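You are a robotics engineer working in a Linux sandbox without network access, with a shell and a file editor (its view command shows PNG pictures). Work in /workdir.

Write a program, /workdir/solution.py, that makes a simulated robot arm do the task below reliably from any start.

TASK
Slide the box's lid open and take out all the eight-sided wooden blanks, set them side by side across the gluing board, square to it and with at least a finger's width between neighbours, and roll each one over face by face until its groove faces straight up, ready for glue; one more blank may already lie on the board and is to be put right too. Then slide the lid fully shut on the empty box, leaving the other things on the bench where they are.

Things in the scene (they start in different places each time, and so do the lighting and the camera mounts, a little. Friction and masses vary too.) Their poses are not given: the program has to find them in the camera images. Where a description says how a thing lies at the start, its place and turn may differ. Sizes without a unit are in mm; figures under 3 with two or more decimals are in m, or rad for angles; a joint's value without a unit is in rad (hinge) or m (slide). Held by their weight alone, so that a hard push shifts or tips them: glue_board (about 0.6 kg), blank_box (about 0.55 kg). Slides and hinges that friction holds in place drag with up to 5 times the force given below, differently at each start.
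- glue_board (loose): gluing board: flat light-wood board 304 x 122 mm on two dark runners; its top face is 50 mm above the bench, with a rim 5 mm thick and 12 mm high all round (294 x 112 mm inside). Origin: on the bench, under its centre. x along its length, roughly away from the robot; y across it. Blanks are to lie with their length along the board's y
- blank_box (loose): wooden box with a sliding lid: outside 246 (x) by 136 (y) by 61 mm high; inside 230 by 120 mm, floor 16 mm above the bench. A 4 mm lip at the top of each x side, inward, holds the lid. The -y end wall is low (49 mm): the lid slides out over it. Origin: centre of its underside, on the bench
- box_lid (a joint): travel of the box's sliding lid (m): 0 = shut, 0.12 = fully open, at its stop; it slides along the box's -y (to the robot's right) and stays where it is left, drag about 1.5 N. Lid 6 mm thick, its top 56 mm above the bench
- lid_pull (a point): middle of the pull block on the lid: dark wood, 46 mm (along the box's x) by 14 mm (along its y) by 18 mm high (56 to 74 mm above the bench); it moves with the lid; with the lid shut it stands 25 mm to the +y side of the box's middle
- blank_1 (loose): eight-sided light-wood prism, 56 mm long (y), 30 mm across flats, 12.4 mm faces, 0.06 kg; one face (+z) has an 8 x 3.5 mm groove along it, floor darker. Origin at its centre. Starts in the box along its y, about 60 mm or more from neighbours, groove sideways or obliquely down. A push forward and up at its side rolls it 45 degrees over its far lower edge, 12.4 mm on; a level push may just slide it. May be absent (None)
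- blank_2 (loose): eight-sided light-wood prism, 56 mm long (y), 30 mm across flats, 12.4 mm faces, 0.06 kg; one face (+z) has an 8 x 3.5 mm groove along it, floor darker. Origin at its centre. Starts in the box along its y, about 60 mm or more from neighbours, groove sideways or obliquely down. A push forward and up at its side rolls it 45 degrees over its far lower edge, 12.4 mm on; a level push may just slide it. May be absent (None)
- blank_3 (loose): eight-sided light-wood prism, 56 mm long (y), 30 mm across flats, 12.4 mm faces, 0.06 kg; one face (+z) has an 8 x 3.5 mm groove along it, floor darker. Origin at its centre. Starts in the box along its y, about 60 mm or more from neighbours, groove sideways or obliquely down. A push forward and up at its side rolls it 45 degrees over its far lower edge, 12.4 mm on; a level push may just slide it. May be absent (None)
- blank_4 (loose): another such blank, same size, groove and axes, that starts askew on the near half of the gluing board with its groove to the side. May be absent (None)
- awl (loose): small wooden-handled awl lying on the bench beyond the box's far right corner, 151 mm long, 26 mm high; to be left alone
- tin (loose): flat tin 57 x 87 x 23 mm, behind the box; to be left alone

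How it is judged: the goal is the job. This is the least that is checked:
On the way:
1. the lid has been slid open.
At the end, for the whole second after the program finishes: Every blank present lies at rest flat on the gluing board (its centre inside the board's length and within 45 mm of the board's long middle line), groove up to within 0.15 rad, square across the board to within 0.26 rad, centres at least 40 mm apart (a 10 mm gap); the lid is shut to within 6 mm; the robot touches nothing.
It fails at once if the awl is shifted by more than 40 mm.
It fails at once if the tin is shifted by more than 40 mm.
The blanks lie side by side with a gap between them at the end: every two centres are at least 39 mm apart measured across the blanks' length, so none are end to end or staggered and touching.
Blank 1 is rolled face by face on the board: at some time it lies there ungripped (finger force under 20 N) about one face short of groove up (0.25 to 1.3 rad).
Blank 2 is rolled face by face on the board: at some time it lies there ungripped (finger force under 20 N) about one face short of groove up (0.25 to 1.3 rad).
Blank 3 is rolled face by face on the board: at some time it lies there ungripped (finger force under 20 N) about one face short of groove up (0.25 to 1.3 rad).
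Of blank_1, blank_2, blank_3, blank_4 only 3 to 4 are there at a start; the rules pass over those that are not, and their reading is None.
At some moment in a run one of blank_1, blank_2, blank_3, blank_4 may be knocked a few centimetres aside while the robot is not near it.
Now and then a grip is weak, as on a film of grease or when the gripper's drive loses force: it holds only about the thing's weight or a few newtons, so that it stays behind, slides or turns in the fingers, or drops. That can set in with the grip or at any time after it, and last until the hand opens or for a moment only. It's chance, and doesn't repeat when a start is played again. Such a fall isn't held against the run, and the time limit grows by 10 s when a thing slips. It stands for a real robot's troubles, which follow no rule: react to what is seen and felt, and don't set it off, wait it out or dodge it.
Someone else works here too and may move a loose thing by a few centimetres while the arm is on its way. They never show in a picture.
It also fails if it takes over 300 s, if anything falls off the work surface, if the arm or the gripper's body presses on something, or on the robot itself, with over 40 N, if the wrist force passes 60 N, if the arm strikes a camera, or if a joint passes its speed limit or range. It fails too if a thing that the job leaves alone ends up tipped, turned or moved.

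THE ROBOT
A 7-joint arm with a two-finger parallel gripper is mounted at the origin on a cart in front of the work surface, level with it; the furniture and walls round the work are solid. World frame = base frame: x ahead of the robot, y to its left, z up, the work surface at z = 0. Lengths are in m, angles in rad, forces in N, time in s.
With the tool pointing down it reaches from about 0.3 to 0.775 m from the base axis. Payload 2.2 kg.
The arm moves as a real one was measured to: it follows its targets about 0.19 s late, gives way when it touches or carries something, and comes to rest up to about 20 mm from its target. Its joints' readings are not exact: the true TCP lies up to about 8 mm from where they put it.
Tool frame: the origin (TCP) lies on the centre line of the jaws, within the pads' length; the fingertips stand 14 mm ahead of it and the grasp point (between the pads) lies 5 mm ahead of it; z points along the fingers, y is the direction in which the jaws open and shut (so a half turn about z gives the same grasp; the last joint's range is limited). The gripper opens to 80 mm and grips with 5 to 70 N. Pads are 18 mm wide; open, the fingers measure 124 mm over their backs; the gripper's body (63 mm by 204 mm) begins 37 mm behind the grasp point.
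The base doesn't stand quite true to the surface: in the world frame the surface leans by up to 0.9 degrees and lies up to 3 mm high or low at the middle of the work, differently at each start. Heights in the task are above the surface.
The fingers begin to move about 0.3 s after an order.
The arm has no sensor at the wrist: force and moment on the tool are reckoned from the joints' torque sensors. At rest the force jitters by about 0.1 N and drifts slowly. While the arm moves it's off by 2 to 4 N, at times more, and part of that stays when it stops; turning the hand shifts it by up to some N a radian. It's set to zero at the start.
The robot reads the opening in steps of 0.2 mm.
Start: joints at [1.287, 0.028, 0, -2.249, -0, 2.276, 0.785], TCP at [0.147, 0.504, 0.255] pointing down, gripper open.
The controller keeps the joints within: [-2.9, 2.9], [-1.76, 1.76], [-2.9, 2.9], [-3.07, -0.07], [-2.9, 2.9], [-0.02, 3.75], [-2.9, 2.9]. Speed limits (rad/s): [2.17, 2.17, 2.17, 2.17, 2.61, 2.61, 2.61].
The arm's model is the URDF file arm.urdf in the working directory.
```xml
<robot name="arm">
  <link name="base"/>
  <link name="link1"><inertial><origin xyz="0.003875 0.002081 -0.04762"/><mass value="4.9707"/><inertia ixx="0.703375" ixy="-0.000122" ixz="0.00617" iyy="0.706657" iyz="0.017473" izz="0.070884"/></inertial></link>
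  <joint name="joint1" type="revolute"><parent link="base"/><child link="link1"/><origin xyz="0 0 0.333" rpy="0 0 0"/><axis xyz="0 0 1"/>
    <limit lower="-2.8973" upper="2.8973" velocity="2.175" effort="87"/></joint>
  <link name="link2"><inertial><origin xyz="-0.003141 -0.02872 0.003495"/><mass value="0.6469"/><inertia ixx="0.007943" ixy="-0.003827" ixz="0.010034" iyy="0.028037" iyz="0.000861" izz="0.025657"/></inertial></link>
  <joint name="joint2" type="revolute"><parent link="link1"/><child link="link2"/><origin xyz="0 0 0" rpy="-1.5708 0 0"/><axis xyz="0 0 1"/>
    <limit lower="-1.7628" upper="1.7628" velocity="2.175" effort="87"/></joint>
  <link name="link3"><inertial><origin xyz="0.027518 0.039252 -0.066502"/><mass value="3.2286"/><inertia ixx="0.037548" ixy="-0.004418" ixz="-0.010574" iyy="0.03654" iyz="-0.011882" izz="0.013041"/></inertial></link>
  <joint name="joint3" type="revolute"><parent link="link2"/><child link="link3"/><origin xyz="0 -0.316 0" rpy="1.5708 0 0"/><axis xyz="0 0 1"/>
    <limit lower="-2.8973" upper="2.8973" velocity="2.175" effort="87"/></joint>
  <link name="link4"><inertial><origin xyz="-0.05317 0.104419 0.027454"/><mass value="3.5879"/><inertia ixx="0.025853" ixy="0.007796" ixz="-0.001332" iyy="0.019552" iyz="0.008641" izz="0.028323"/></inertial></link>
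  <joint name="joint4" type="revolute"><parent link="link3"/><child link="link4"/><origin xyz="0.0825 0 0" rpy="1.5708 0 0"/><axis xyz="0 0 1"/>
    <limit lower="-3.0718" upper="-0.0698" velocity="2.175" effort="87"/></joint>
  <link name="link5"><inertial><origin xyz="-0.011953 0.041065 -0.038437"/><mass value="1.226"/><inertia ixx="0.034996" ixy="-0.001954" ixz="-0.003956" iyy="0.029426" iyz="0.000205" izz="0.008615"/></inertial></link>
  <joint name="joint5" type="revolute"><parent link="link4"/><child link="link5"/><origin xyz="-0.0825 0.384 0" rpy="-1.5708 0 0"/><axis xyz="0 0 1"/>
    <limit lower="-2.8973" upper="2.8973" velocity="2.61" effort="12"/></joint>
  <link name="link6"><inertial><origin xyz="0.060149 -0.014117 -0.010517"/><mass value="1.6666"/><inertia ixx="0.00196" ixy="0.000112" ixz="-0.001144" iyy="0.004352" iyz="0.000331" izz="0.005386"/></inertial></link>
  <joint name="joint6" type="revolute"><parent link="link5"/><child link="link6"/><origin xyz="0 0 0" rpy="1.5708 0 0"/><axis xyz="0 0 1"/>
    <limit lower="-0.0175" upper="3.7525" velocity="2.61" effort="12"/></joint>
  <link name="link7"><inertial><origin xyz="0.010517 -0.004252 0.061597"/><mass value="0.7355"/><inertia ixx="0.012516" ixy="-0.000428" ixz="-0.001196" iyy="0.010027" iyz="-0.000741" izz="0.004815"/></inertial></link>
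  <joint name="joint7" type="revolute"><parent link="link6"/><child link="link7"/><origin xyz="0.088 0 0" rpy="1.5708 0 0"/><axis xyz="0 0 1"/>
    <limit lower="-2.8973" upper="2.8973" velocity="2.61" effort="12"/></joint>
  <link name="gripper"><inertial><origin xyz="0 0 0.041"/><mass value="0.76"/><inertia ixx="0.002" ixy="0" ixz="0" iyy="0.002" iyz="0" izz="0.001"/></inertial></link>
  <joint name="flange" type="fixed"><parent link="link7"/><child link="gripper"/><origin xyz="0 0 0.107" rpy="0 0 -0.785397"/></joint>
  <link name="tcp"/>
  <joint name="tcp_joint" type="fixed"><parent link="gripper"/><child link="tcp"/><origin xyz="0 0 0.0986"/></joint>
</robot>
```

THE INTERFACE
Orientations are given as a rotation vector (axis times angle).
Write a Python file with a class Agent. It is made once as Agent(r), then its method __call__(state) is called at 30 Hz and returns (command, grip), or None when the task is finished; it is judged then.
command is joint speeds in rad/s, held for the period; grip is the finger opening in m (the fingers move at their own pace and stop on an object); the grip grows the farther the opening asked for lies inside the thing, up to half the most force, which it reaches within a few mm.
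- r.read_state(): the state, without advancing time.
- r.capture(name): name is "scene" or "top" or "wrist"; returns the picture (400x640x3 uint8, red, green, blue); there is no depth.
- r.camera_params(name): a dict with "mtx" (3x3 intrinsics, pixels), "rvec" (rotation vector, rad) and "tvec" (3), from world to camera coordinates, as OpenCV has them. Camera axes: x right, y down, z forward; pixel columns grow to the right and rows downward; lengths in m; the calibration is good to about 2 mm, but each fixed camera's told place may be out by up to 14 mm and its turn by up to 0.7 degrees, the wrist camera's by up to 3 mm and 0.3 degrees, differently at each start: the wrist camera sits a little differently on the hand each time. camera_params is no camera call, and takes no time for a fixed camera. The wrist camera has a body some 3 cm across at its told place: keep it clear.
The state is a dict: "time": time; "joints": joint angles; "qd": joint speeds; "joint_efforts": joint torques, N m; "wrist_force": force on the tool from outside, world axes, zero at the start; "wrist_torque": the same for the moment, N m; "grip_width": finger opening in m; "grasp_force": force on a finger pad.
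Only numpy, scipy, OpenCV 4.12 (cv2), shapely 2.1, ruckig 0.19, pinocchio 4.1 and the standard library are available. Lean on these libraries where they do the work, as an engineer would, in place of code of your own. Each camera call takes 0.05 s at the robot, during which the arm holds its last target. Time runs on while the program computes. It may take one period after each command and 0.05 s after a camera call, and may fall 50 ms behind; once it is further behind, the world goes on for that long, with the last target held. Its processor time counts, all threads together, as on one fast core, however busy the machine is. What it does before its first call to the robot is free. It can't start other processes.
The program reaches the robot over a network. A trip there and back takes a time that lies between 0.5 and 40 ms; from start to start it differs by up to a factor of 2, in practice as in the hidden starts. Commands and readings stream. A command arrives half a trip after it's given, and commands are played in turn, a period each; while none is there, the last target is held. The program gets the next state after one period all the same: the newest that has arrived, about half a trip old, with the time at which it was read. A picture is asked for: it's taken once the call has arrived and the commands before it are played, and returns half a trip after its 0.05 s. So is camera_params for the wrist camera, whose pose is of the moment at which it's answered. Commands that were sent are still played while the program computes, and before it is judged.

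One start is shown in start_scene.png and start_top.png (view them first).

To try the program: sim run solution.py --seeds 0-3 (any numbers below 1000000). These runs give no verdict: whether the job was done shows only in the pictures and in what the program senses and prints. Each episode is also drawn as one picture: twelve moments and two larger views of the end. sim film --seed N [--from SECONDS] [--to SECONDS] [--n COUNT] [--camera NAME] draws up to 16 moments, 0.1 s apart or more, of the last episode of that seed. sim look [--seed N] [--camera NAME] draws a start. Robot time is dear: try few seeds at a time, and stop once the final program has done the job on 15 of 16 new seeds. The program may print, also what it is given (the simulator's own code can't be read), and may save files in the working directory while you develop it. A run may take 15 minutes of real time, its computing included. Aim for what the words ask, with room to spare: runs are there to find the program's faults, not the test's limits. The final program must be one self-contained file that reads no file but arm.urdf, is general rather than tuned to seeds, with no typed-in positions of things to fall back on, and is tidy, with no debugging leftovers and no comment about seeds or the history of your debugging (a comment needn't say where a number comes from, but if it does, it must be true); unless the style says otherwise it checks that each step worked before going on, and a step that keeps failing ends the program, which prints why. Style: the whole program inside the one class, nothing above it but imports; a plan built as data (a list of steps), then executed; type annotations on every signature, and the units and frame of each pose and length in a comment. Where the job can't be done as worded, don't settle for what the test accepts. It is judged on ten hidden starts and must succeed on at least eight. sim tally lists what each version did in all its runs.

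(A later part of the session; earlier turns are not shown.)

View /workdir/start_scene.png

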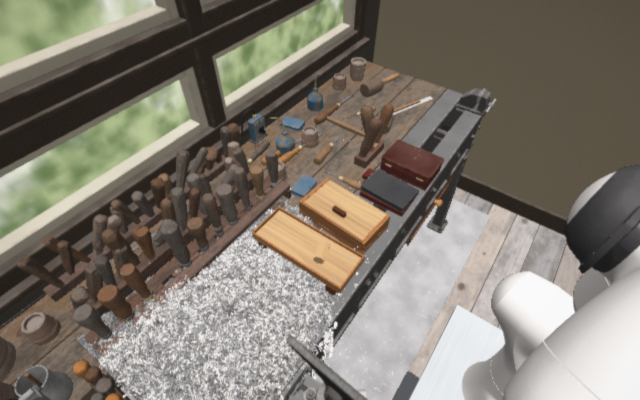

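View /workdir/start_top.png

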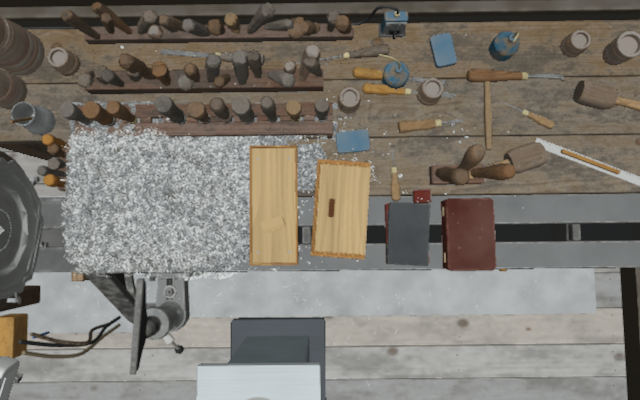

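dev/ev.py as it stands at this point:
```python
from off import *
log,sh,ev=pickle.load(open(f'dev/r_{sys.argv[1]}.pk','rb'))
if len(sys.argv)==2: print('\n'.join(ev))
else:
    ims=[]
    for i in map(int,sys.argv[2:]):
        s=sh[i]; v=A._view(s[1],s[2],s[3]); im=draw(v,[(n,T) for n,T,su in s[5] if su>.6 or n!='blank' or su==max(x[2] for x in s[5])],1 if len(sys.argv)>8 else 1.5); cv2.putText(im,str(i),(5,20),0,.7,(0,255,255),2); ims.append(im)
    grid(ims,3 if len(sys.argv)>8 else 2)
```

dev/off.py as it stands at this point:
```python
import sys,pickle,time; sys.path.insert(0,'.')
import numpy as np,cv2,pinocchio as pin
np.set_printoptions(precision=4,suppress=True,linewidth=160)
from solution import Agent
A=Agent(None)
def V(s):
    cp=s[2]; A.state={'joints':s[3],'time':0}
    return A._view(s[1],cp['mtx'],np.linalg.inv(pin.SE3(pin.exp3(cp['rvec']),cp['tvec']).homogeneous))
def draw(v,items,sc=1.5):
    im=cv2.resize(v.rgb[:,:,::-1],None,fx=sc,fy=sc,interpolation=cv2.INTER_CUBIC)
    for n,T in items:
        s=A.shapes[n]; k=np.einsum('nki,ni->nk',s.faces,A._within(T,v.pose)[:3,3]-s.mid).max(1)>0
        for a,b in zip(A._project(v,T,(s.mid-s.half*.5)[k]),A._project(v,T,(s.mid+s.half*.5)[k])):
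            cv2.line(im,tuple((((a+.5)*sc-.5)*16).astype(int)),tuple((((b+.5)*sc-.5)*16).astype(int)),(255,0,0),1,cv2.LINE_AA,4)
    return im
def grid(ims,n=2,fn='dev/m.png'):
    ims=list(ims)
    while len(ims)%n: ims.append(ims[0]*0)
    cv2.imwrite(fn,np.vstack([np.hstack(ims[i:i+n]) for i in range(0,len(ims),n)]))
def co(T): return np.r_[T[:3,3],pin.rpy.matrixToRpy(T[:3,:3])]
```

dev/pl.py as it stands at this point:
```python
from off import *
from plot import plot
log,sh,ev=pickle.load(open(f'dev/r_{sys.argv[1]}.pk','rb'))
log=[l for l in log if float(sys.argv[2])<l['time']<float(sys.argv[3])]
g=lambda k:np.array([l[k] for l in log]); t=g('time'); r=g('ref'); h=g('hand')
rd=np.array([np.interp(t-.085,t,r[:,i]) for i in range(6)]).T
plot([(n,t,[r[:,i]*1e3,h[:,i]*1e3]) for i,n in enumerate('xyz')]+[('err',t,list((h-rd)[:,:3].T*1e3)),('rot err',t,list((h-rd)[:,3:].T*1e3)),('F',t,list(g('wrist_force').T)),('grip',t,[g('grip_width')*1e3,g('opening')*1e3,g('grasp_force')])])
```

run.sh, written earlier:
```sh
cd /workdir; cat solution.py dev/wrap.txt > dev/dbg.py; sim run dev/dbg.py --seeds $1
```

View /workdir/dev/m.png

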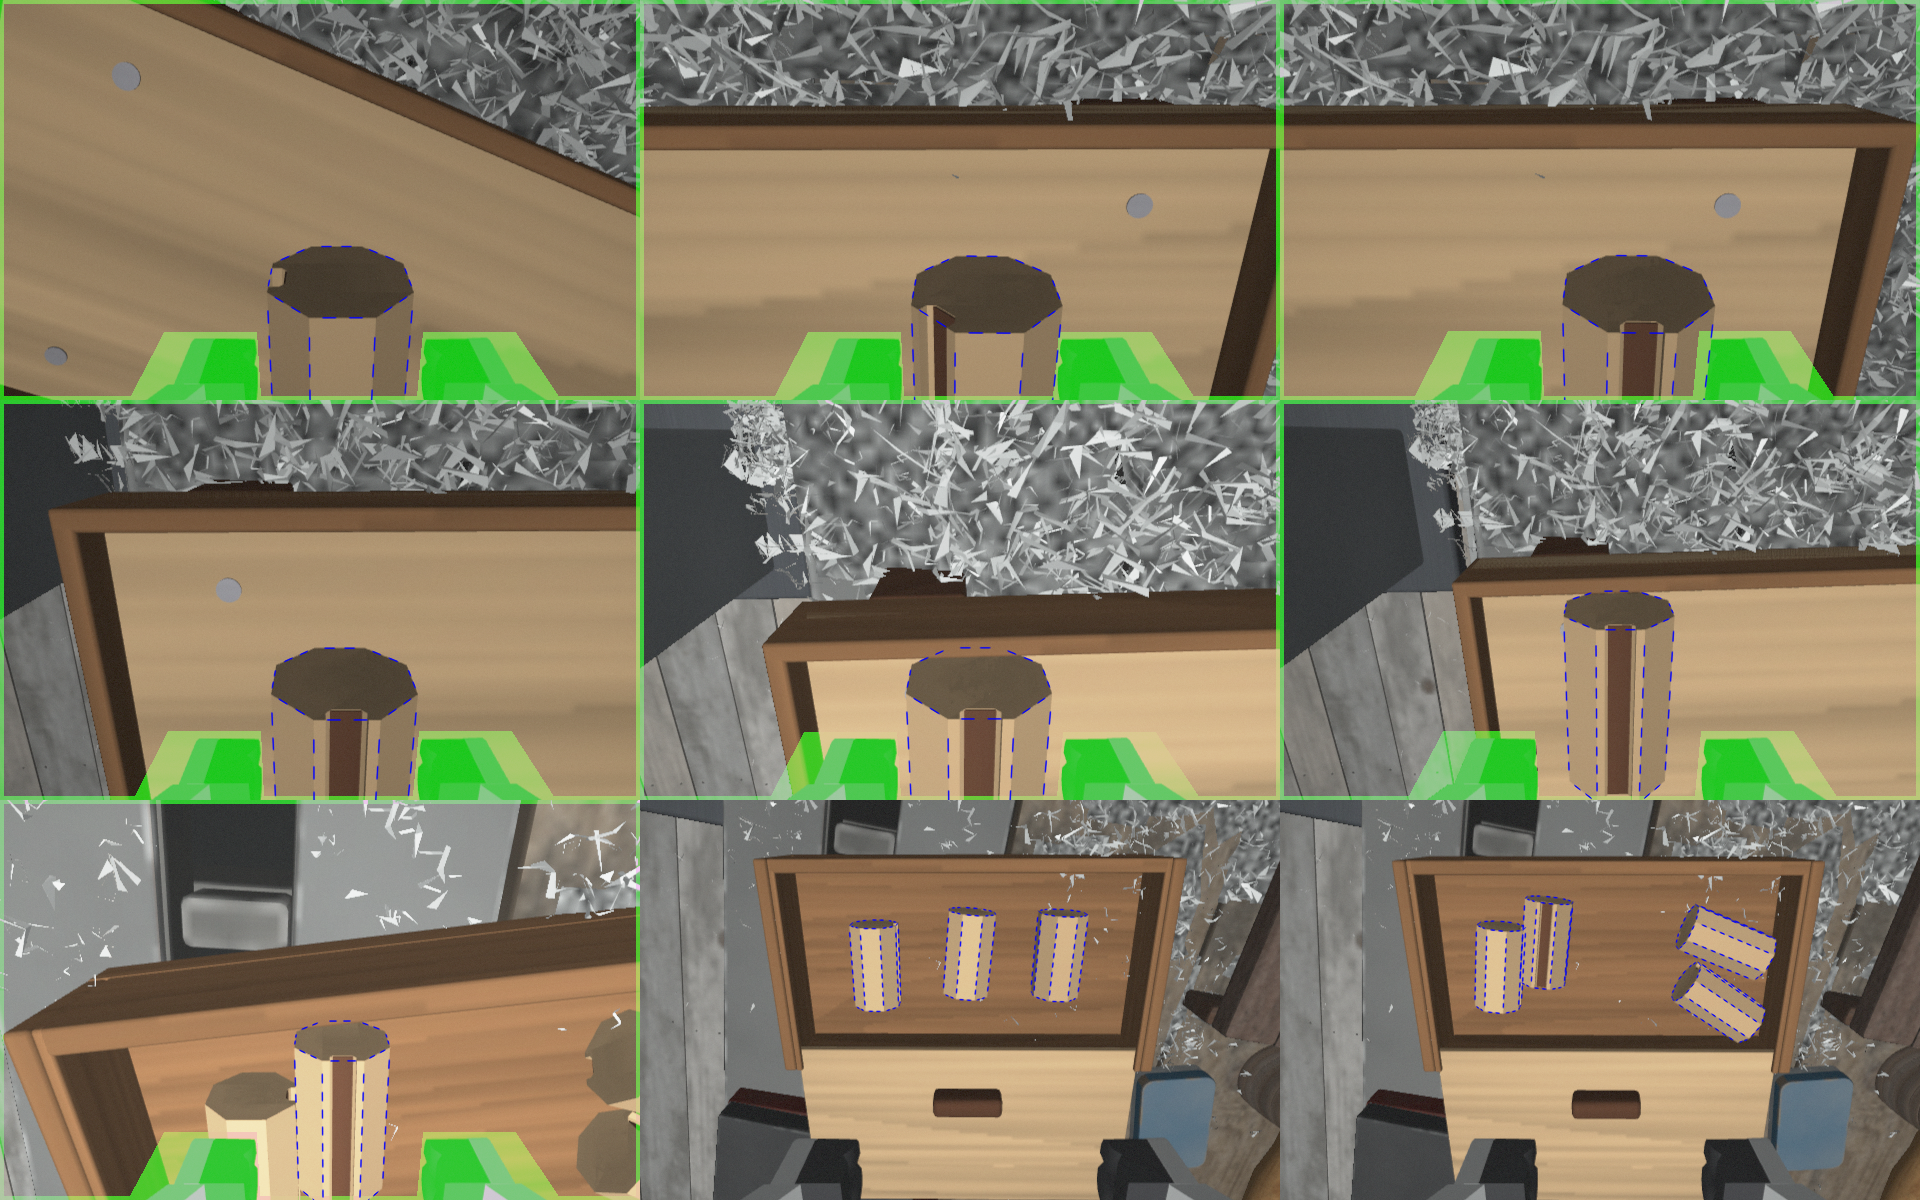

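```bash
cd /workdir; rm dev/r_*.pk; time bash dev/run.sh 0-3
```

```text
seed 0: ran (5.0 s, 0.63 s of it while the program computed)
  peaks (forces smoothed over 0.04 s; joint_speed as a share of its limit): {'wrist_N': 1.3, 'joint_speed': 0.46}
  printed:
    tag 147056
    [  0.0 s] done: find the box and the board
    [  2.7 s] calibrate the wrist camera: the board was not made out
    [  3.1 s] calibrate the wrist camera: the board was not made out
    [  3.5 s] calibrate the wrist camera: the board was not made out
    [  3.5 s] giving up, could not calibrate the wrist camera: the board was not made out
    fix [0. 0. 0.] lid 0.0 final []
seed 1: stopped at 285.29 s: the program stopped with an error, or used up its computing time (285.29 s, 9.78 s of it while the program computed)
  peaks (forces smoothed over 0.04 s; joint_speed as a share of its limit): {'wrist_N': 29.99, 'joint_speed': 0.5}; upsets: ['blank_2 knocked at 44.2 s']
  printed:
    Traceback (most recent call last):
      File "/workdir/dev/dbg.py", line 919, in __call__
        pickle.dump((s.log,s.shots,s.ev),open(f'dev/r_{s.tag}.pk','wb'))
        ~~~~~~~~~~~^^^^^^^^^^^^^^^^^^^^^^^^^^^^^^^^^^^^^^^^^^^^^^^^^^^^^
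    OSError: [Errno 27] File too large
    tag 145464
    [  0.0 s] done: find the box and the board
    [  6.5 s] done: calibrate the wrist camera
    [ 18.1 s] done: slide the lid open
    [ 34.9 s] lay out and roll the blanks: the blank must be set down afresh before it can roll on
    [ 51.8 s] lay out and roll the blanks: the blank must be set down afresh before it can roll on
    [ 68.5 s] lay out and roll the blanks: the blank must be set down afresh before it can roll on
    [ 85.1 s] lay out and roll the blanks: the blank must be set down afresh before it can roll on
    [101.7 s] lay out and roll the blanks: the blank must be set down afresh before it can roll on
    [118.2 s] lay out and roll the blanks: the blank must be set down afresh before it can roll on
    [134.7 s] lay out and roll the blanks: the blank must be set down afresh before it can roll on
    [151.4 s] lay out and roll the blanks: the blank must be set down afresh before it can roll on
    [168.0 s] lay out and roll the blanks: the blank must be set down afresh before it can roll on
    [184.4 s] lay out and roll the blanks: the blank must be set down afresh before it can roll on
    [201.1 s] lay out and roll the blanks: the blank must be set down afresh before it can roll on
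    [217.7 s] lay out and roll the blanks: the blank must be set down afresh before it can roll on
    [234.2 s] lay out and roll the blanks: the blank must be set down afresh before it can roll on
    [250.8 s] lay out and roll the blanks: the blank must be set down afresh before it can roll on
    [267.4 s] lay out and roll the blanks: the blank must be set down afresh before it can roll on
    [283.9 s] lay out and roll the blanks: the blank must be set down afresh before it can roll on
    [283.9 s] giving up, could not lay out and roll the blanks: the blank must be set down afresh before it can roll on
seed 2: ran (4.88 s, 0.54 s of it while the program computed)
  peaks (forces smoothed over 0.04 s; joint_speed as a share of its limit): {'wrist_N': 1.34, 'joint_speed': 0.48}
  printed:
    tag 140470
    [  0.0 s] done: find the box and the board
    [  2.4 s] calibrate the wrist camera: the board was not made out
    [  3.0 s] calibrate the wrist camera: the board was not made out
    [  3.4 s] calibrate the wrist camera: the board was not made out
    [  3.4 s] giving up, could not calibrate the wrist camera: the board was not made out
    fix [0. 0. 0.] lid 0.0 final []
seed 3: ran (120.28 s, 5.85 s of it while the program computed)
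  peaks (forces smoothed over 0.04 s; joint_speed as a share of its limit): {'wrist_N': 30.61, 'joint_speed': 0.49}; upsets: ['blank_4 knocked at 36.8 s']
  printed:
    tag 161369
    [  0.0 s] done: find the box and the board
    [  6.7 s] done: calibrate the wrist camera
    [ 18.1 s] done: slide the lid open
    [105.9 s] done: lay out and roll the blanks
    [116.6 s] done: slide the lid shut
    [118.4 s] done: check the row of blanks
    fix [ 1.4435  1.0533 -0.7164] lid 1.8 final [([87.4, -0.93, -0.0], 0), ([37.31, -2.57, -0.01], 0), ([-59.79, -2.67, -0.01], 0), ([-112.29, -3.29, -0.01], 0)]
seed 0 drawn, picture: /workdir/pics/film_8_0.png
seed 1 drawn, picture: /workdir/pics/film_8_1.png
seed 2 drawn, picture: /workdir/pics/film_8_2.png
seed 3 drawn, picture: /workdir/pics/film_8_3.png
4 run

real	15m44.749s
user	0m0.110s
sys	0m0.040s
```

```bash
cd /workdir; ls -la dev/*.pk; python dev/ev.py 147056; python dev/ev.py 140470;  python dev/ev.py 161369; python dev/ev.py 147056 0 1 2 3; cp dev/m.png dev/m2.png; sim film --seed 1 --from 26.5 --to 34.5 --n 16 --camera wrist
```

View /workdir/dev/m2.png

```text
-rw-r--r-- 1 agent agent 12254227 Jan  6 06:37 dev/p1_16136.pk
-rw-r--r-- 1 agent agent  3137138 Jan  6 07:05 dev/r_140470.pk
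-rw-r--r-- 1 agent agent 67108864 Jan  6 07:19 dev/r_145464.pk
-rw-r--r-- 1 agent agent  3137861 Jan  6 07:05 dev/r_147056.pk
-rw-r--r-- 1 agent agent 37032907 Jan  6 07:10 dev/r_161369.pk
0.0 SAY done: find the box and the board
2.7 #1 board [ 0.5677 -0.0552  0.0488 -0.0457  0.0319 -0.1182] 0.52
2.7 SAY calibrate the wrist camera: the board was not made out
3.1 #2 board [ 0.5671 -0.0543  0.0493 -0.0448  0.0299 -0.1158] 0.52
3.1 SAY calibrate the wrist camera: the board was not made out
3.5 #3 board [ 0.5674 -0.0549  0.0488 -0.0445  0.0311 -0.1166] 0.49
3.5 SAY calibrate the wrist camera: the board was not made out
3.5 SAY giving up, could not calibrate the wrist camera: the board was not made out
0.0 SAY done: find the box and the board
2.4 #1 board [ 0.5479  0.0284  0.0539  0.0027 -0.0137 -0.0817] 0.53
2.4 SAY calibrate the wrist camera: the board was not made out
3.0 #2 board [ 0.5477  0.0285  0.054   0.0022 -0.014  -0.0817] 0.54
3.0 SAY calibrate the wrist camera: the board was not made out
3.4 #3 board [ 0.5475  0.0291  0.0538  0.0023 -0.014  -0.0817] 0.53
3.4 SAY calibrate the wrist camera: the board was not made out
3.4 SAY giving up, could not calibrate the wrist camera: the board was not made out
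0.0 SAY done: find the box and the board
2.5 #1 board [ 0.559  -0.0014  0.0516 -0.0072 -0.0205  0.0191] 1.00
2.5 #1   blank(board) [-0.0513 -0.0062 -0.0001  0.3922] groove None [0.97] hand [ 57.7918  10.7298 188.0145]
5.0 #2 box [ 0.5732 -0.1964  0.     -0.0149 -0.019   0.1861] 1.00
5.0 #2 lid [ 0.5762 -0.2109  0.0002 -0.0149 -0.019   0.1861] 1.00
6.7 #3 fingers [ 0.5686 -0.1768  0.1054 -0.0182  0.014   1.7561] 0.93
6.7 SAY done: calibrate the wrist camera
8.1 #4 box [ 0.572  -0.1943 -0.0005 -0.0146 -0.0191  0.1833] 0.95
8.1 #4 lid [ 0.5752 -0.2097 -0.0003 -0.0146 -0.0191  0.1833] 1.00
10.0 #5 lid [ 0.5764 -0.2068 -0.0003 -0.0148 -0.019   0.1907] 0.77
12.3 load 26.0 [ 1.0546 33.2866 55.496 ] [-3.7639  0.0989 22.8347]
16.1 load 0.0 [  0.5571 -68.7825  55.0724] [-2.3701 -0.1594 -0.4344]
18.1 #6 box [ 0.5724 -0.1951 -0.0006 -0.0146 -0.0189  0.1871] 1.00
18.1 #6 lid [ 0.5942 -0.3092  0.0011 -0.0146 -0.0189  0.1871] 1.00
18.1 SAY done: slide the lid open
20.0 #7 board [ 0.5579  0.0006  0.0508 -0.007  -0.0205  0.0183] 1.00
20.0 #7   blank(board) [-0.0514 -0.0062 -0.0002  0.3909] groove None [0.97] hand [ 60.9861  10.1469 190.6871]
21.9 #8   blank(board) [-0.0529 -0.0033 -0.0006  0.3953] groove -2 [0.98] hand [ 0.5377 -3.7608 43.8888]
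25.9 #9 board [ 0.5571  0.0018  0.0506 -0.0071 -0.0205  0.0214] 0.92
28.6 #10   blank(board) [ 0.0696  0.0008 -0.0005  0.0008] groove -2 [1.] hand [ 0.0526 -0.6949  8.3379]
30.8 #11   blank(board) [ 0.0833  0.0007 -0.0006 -0.005 ] groove -1 [1.] hand [-1.4889  0.0908  8.1375]
32.9 #12   blank(board) [ 0.0978  0.0005 -0.0006 -0.0045] groove 0 [0.96] hand [-2.3052  0.0722  8.0568]
35.0 #13 board [ 0.5581  0.0006  0.0509 -0.0071 -0.0195  0.018 ] 1.00
35.0 #13   blank(board) [ 0.0988 -0.001  -0.0001 -0.0063] groove 0 [0.92] hand [-99.5287  30.1114 188.781 ]
37.1 #14 box [ 0.5717 -0.1938 -0.0007 -0.0151 -0.0182  0.1849] 0.88
37.1 #14 lid [ 0.5937 -0.3096  0.0011 -0.0151 -0.0182  0.1849] 1.00
37.1 #14   blank(board) [ 0.0091 -0.19   -0.0357  0.0874] groove None [0.98] hand [  0.2856  -5.0641 220.7002]
37.1 #14   blank(board) [ 0.0687 -0.1808 -0.0355  0.1336] groove None [0.92] hand [-60.1646  -6.2247 220.5275]
37.1 #14   blank(board) [-0.0515 -0.2089 -0.0358  0.1524] groove None [0.91] hand [ 62.7532   4.3897 220.858 ]
39.2 #15   blank(board) [ 0.0101 -0.1864 -0.036   0.0927] groove 3 [0.98] hand [-1.4024 -3.1475 60.181 ]
43.9 #16 board [ 0.5571  0.0049  0.0503 -0.0073 -0.0195  0.0267] 0.97
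46.7 #17   blank(board) [-0.0701  0.0005 -0.0005  0.0007] groove 3 [0.93] hand [ 0.0542 -0.5636  8.2733]
48.9 #18   blank(board) [-0.0838  0.0007 -0.0005 -0.0016] groove 2 [0.93] hand [ 1.4016 -0.1695  7.9494]
51.2 #19   blank(board) [-0.0977  0.0009 -0.0005  0.0006] groove 1 [0.96] hand [ 1.782  -0.3856  8.0894]
53.4 #20   blank(board) [-0.1131  0.0011 -0.0005  0.0003] groove 0 [0.96] hand [3.4207 0.1222 8.1331]
55.6 #21 board [ 0.5581  0.0012  0.0512 -0.0068 -0.0209  0.0233] 1.00
55.6 #21   blank(board) [ 0.0877  0.0244 -0.0001 -0.0241] groove 0 [0.91] hand [-88.0666   3.1837 188.0403]
55.6 #21   blank(board) [-0.1123 -0.0033 -0.0001 -0.0107] groove 0 [0.89] hand [111.6526  34.1858 188.0974]
57.5 #22   blank(board) [ 0.0869  0.0256 -0.0008 -0.0212] groove 0 [0.96] hand [-0.1678 -0.3556 44.2499]
61.0 #23 board [ 0.5568  0.002   0.0508 -0.0069 -0.0208  0.0259] 0.97
65.6 #24 board [ 0.5579  0.0012  0.0509 -0.0058 -0.0203  0.0232] 1.00
65.6 #24   blank(board) [ 0.0875 -0.0008 -0.     -0.0038] groove 0 [0.92] hand [-87.6431  30.4824 189.288 ]
65.6 #24   blank(board) [-0.1123 -0.0032  0.     -0.0109] groove 0 [0.92] hand [111.8466  34.3832 189.231 ]
67.7 #25 box [ 0.5718 -0.1936 -0.0007 -0.0149 -0.0191  0.1857] 0.89
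67.7 #25 lid [ 0.5938 -0.3095  0.0011 -0.0149 -0.0191  0.1857] 1.00
67.7 #25   blank(board) [-0.0525 -0.2092 -0.0357  0.1476] groove None [0.94] hand [ 62.24     5.3564 220.7349]
67.7 #25   blank(board) [ 0.0679 -0.1817 -0.0353  0.1285] groove None [0.92] hand [-60.7773  -5.2567 220.2839]
69.8 #26   blank(board) [-0.0517 -0.2051 -0.0359  0.156 ] groove 2 [0.98] hand [-1.1296 -3.7801 60.3071]
74.6 #27 board [ 0.557   0.0043  0.0506 -0.0059 -0.0203  0.0269] 0.86
77.4 #28   blank(board) [-0.0321  0.0005 -0.0006 -0.0003] groove 2 [0.89] hand [-0.0018 -0.5551  8.5212]
79.5 #29   blank(board) [-0.0457  0.0007 -0.0006  0.0003] groove 1 [0.96] hand [ 1.0062 -0.2439  7.5839]
81.6 #30   blank(board) [-0.0604  0.001  -0.0006  0.0011] groove 0 [0.96] hand [ 2.2847 -0.3917  7.6627]
83.8 #31 board [ 0.558   0.0012  0.0511 -0.0079 -0.0213  0.0237] 1.00
83.8 #31   blank(board) [ 0.0875 -0.001  -0.     -0.0036] groove 0 [0.94] hand [-87.9048  30.5529 188.3995]
83.8 #31   blank(board) [-0.0596 -0.0027  0.0001 -0.0058] groove 0 [0.91] hand [ 59.1627  32.9247 188.2923]
83.8 #31   blank(board) [-0.1122 -0.0032 -0.0001 -0.0092] groove 0 [0.89] hand [111.6573  34.189  188.4182]
85.9 #32 box [ 0.5718 -0.1934 -0.0007 -0.0148 -0.0199  0.1848] 0.91
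85.9 #32 lid [ 0.5939 -0.3095  0.001  -0.0148 -0.0199  0.1848] 1.00
85.9 #32   blank(board) [ 0.0677 -0.1818 -0.0358  0.1281] groove None [0.92] hand [-60.7909  -4.3117 220.8249]
88.0 #33   blank(board) [ 0.0688 -0.179  -0.0362  0.1312] groove -3 [0.96] hand [-1.8882 -2.1522 60.2808]
92.5 #34 board [ 0.5579  0.0038  0.0506 -0.008  -0.0213  0.0276] 0.94
95.3 #35   blank(board) [-0.0031  0.0006 -0.0007  0.0018] groove -3 [0.93] hand [ 0.0523 -0.7213  8.3408]
97.5 #36   blank(board) [ 0.0094  0.0002 -0.0007 -0.0015] groove -2 [0.96] hand [-0.5506  0.1285  7.7827]
99.6 #37   blank(board) [ 0.0222 -0.     -0.0008 -0.0032] groove -1 [1.] hand [-0.9694  0.3153  7.7321]
101.7 #38   blank(board) [ 0.0364 -0.0002 -0.0008 -0.0048] groove 0 [0.96] hand [-2.3442  0.1493  7.7207]
103.8 #39 board [ 0.5578  0.0013  0.051  -0.0072 -0.0236  0.0242] 1.00
103.8 #39   blank(board) [ 0.0377 -0.0027 -0.0003 -0.0074] groove 0 [0.92] hand [-37.8509  32.5887 189.1443]
103.8 #39   blank(board) [-0.1121 -0.0032  0.0001 -0.0109] groove 0 [0.92] hand [111.8033  34.6129 188.7551]
103.8 #39   blank(board) [ 0.0878 -0.001  -0.0003 -0.004 ] groove 0 [0.92] hand [-87.7947  30.8206 189.1677]
103.8 #39   blank(board) [-0.0595 -0.0027 -0.0002 -0.0062] groove 0 [0.89] hand [ 59.394   33.2721 189.0415]
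105.9 #40 box [ 0.5718 -0.1934 -0.0007 -0.0148 -0.0222  0.1853] 0.89
105.9 #40 lid [ 0.5941 -0.3095  0.001  -0.0148 -0.0222  0.1853] 1.00
105.9 SAY done: lay out and roll the blanks
106.5 #41 box [ 0.5719 -0.1932 -0.0007 -0.0148 -0.0222  0.1852] 0.89
106.5 #41 lid [ 0.5942 -0.3092  0.0011 -0.0148 -0.0222  0.1852] 1.00
108.1 #42 lid [ 0.5934 -0.3064  0.001  -0.015  -0.0221  0.1939] 0.92
110.4 load 26.0 [ -1.1554 -68.326   54.3162] [-2.8433 -0.3777 25.6521]
114.5 load 0.0 [ 0.0576 49.6891 56.8843] [-1.2918 -2.4644 -1.179 ]
116.6 #43 box [ 0.5709 -0.1922 -0.0007 -0.0146 -0.0222  0.1812] 0.83
116.6 #43 lid [ 0.5718 -0.1938 -0.0007 -0.0146 -0.0222  0.1812] 0.97
116.6 SAY done: slide the lid shut
118.4 #44 board [ 0.558   0.0014  0.0509 -0.0073 -0.0192  0.0225] 1.00
118.4 #44   blank(board) [ 0.0874 -0.0009  0.     -0.002 ] groove 0 [0.92] hand [-88.355   29.1524 189.9278]
118.4 #44   blank(board) [ 0.0373 -0.0026 -0.     -0.0054] groove 0 [0.92] hand [-38.3673  30.7582 189.9536]
118.4 #44   blank(board) [-0.0598 -0.0027 -0.     -0.0054] groove 0 [0.92] hand [ 58.7312  31.3889 189.9688]
118.4 #44   blank(board) [-0.1123 -0.0033  0.     -0.0091] groove 0 [0.89] hand [111.1078  32.7017 189.9293]
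118.4 SAY done: check the row of blanks
picture: /workdir/pics/part_1_1.png
```

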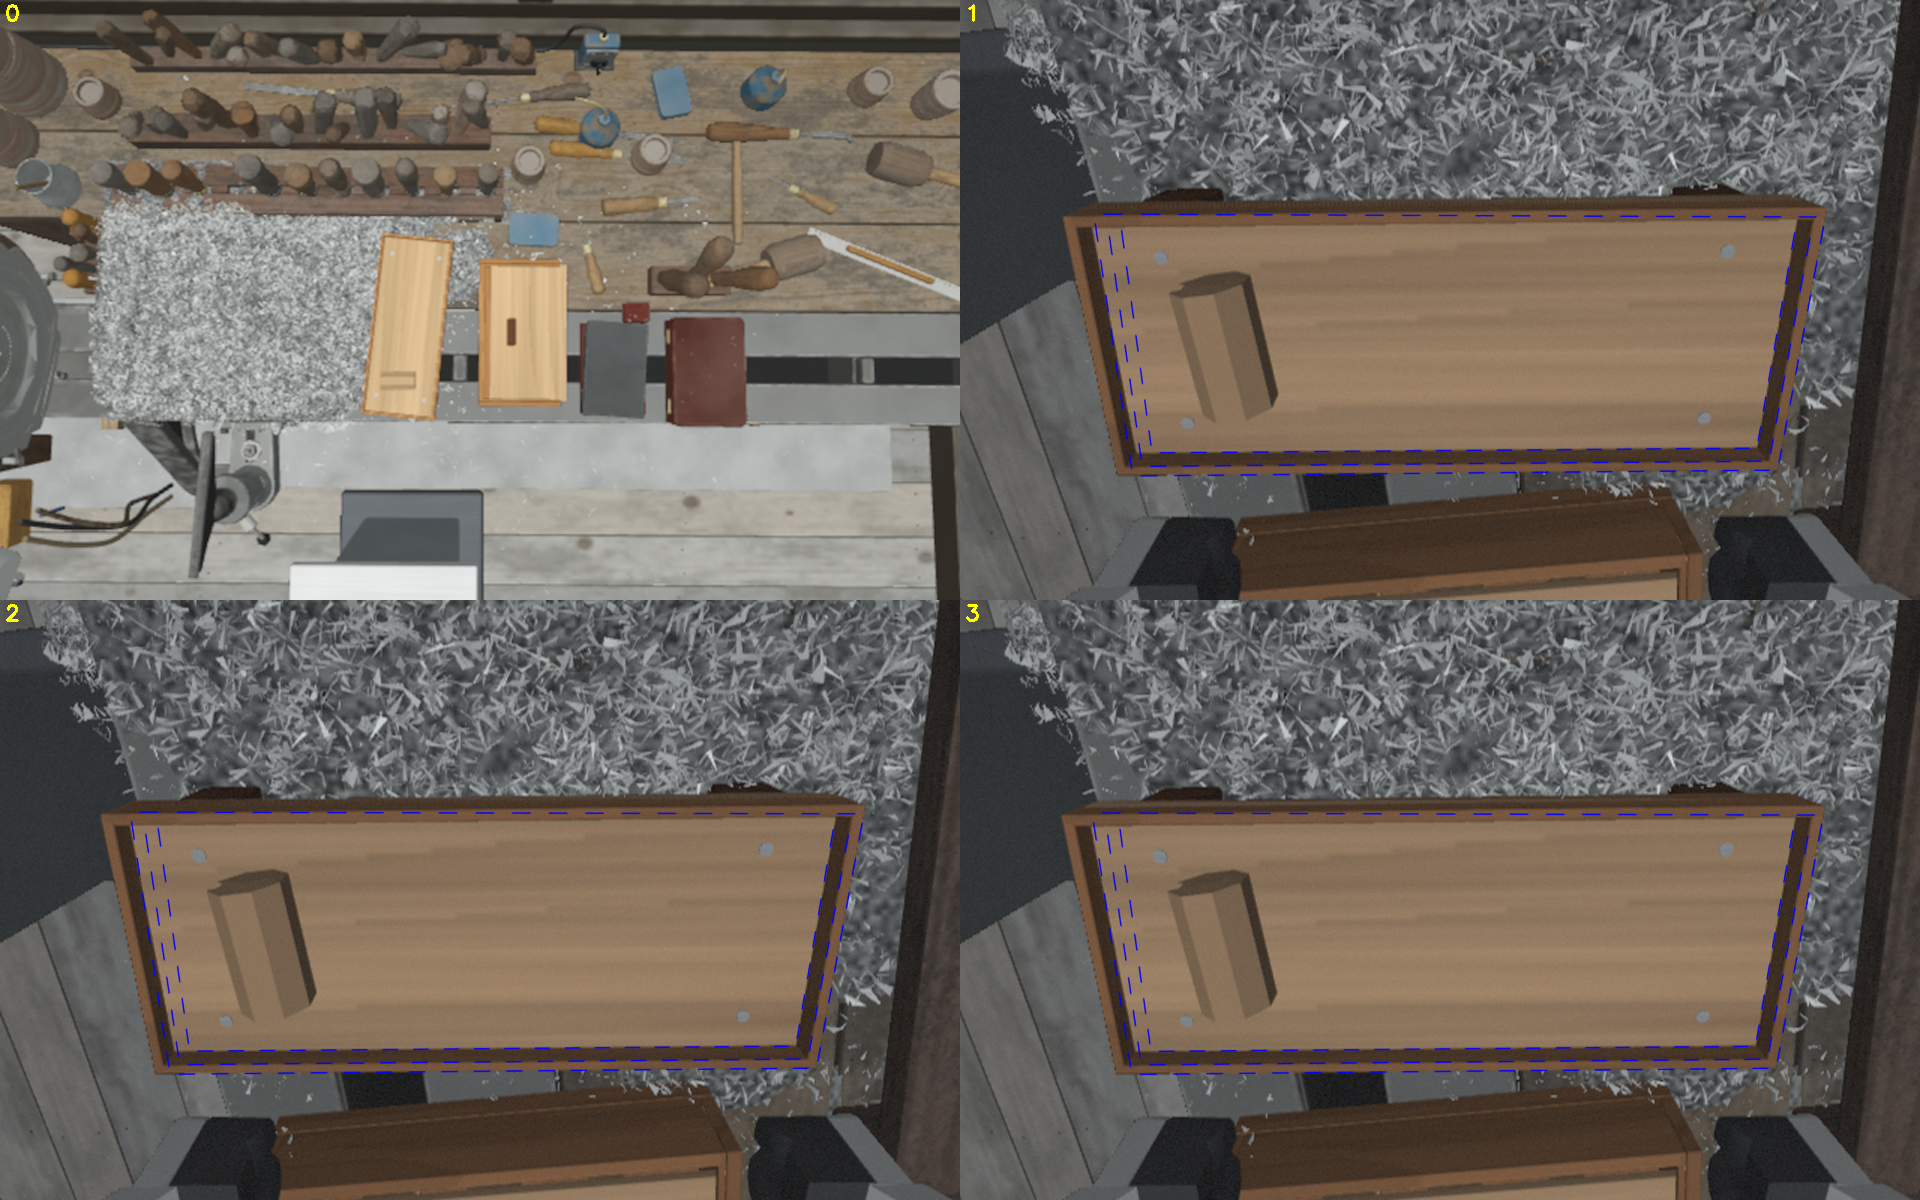

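View /workdir/pics/part_1_1.png

```bash
cd /workdir; cat > dev/t4.py <<'E'
from off import *
import io,pickletools
raw=open('dev/r_145464.pk','rb').read()
u=pickle._Unpickler(io.BytesIO(raw))
try: u.load()
except Exception as e: print(repr(e)[:80])
st=[x for m in u.metastack for x in m]+u.stack
log=[x for x in st if isinstance(x,list) and x and isinstance(x[0],dict)][0]
sh=[x for x in st if isinstance(x,list) and len(x)==6 and isinstance(x[0],str)]
print(len(log),len(sh)); sh=sh[:24]; log=log[:2400]
pickle.dump((log,sh,[]),open('dev/r_145464.pk','wb'))
B=sh[7][5][0][1]
for i,s in enumerate(sh[:18]):
    if not s[5]: continue
    n,T,su=max(s[5],key=lambda x:x[2]); A.state=s[4]; print(i,'%.1f'%s[4]['time'],n,co(A._within(B,T)),su,A._read_groove(A._view(*s[1:4]),T) if n=='blank' else '',A._within(T,A._hand())[:3,3]*1e3)
E
python dev/t4.py; python dev/pl.py 145464 26 36
```

View /workdir/dev/m.png

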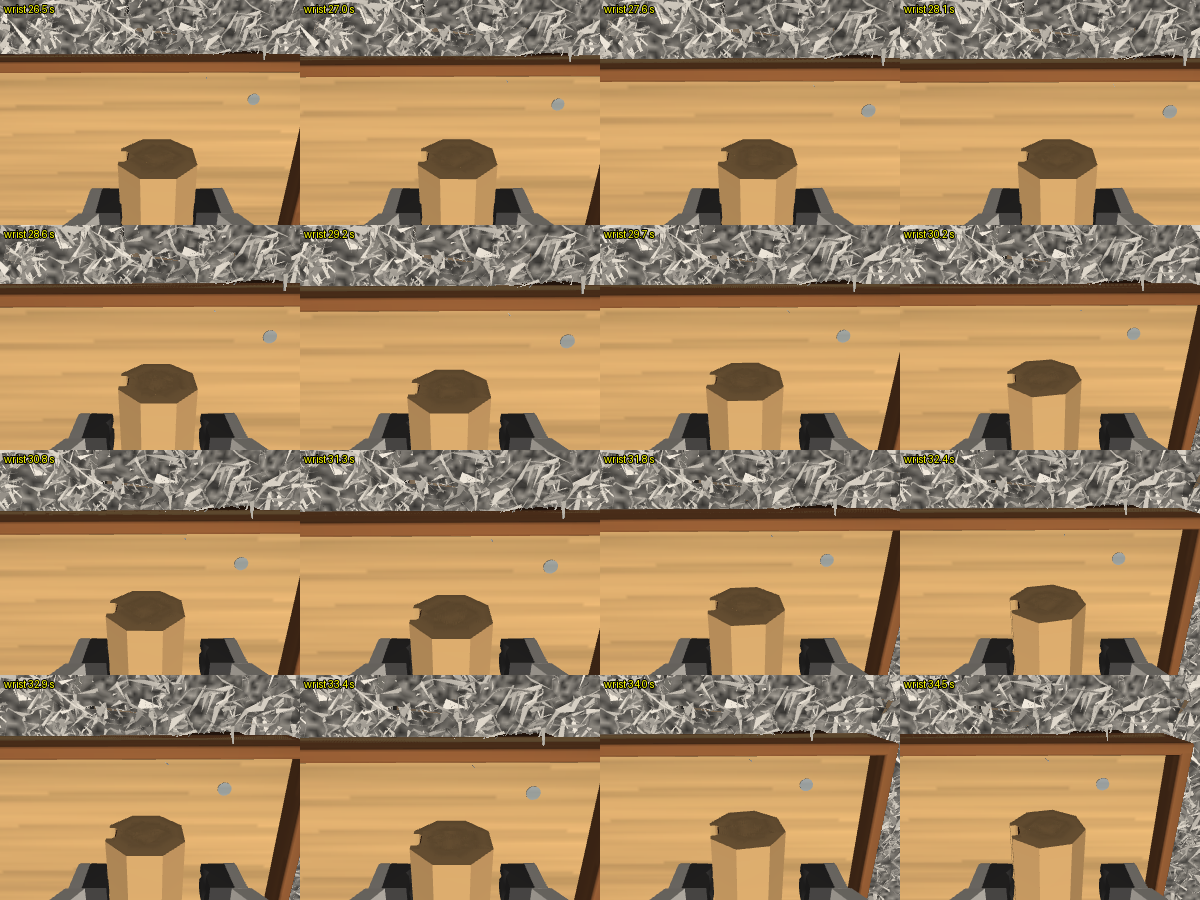

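```text
EOFError()
8082 79
1 2.7 board [-0.0009 -0.003   0.0001  0.0006 -0.0019  0.0005] 1.0  [-11.9677  55.5246 185.8551]
2 5.0 box [-0.0273 -0.1917 -0.0534 -0.0039 -0.0018  0.0064] 1.0  [ -5.7436  22.4229 237.8997]
3 6.5 fingers [-0.0286 -0.17    0.0515 -0.0011  0.0027  1.5777] 0.9285714285714286  [ 2.9675 -1.1128  0.2013]
4 8.0 box [-0.0264 -0.188  -0.0532 -0.0045 -0.002   0.0044] 0.9846153846153847  [ -0.7842  -4.5758 236.911 ]
5 9.8 lid [-0.0246 -0.1972 -0.0532 -0.0045 -0.002   0.0112] 0.7692307692307693  [-1.3973 43.1908 91.404 ]
6 18.1 lid [-0.0252 -0.3056 -0.0527 -0.0044 -0.002   0.0047] 1.0  [ -1.0689 115.5578 236.8443]
7 20.0 board [ 0.  0.  0.  0. -0.  0.] 1.0  [ -1.6707  25.5293 189.9602]
8 21.8 blank [-0.0864  0.0028 -0.0007  0.     -0.      0.466 ] 1.0 -2 [ 0.1663 -4.2363 43.6838]
9 25.9 board [-0.0008  0.001  -0.0002  0.     -0.      0.0036] 0.8285714285714286  [69.8431 -1.1093 48.4583]
10 28.6 blank [ 0.0696  0.0007 -0.0005  0.     -0.      0.0025] 1.0 -2 [ 0.0175 -0.6918  8.1854]
11 30.7 blank [ 0.0773  0.0004 -0.0006  0.     -0.      0.002 ] 1.0 -2 [4.7493 0.2724 8.1565]
12 32.8 blank [ 0.0847  0.0005 -0.0006  0.     -0.      0.002 ] 1.0 -2 [4.8747 0.1275 7.6384]
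13 34.9 blank [ 0.0919  0.0005 -0.0006  0.     -0.      0.0023] 1.0 -2 [4.8188 0.1399 7.4017]
14 37.2 board [-0.     -0.0001  0.0001 -0.0004 -0.0007 -0.0001] 1.0  [ -0.0063  29.5342 188.7559]
15 39.2 blank [ 0.0921  0.0001 -0.0005 -0.0004 -0.0007  0.0004] 0.98 -2 [-0.5886 -0.582  45.92  ]
16 42.6 board [-0.0011  0.0009 -0.0004 -0.0004 -0.0007  0.0037] 0.8  [70.9361 -1.2954 48.5261]
17 45.5 blank [ 0.0688  0.0005 -0.0005 -0.0004 -0.0007  0.0043] 1.0 -2 [ 1.1669 -0.7019  6.6893]
```

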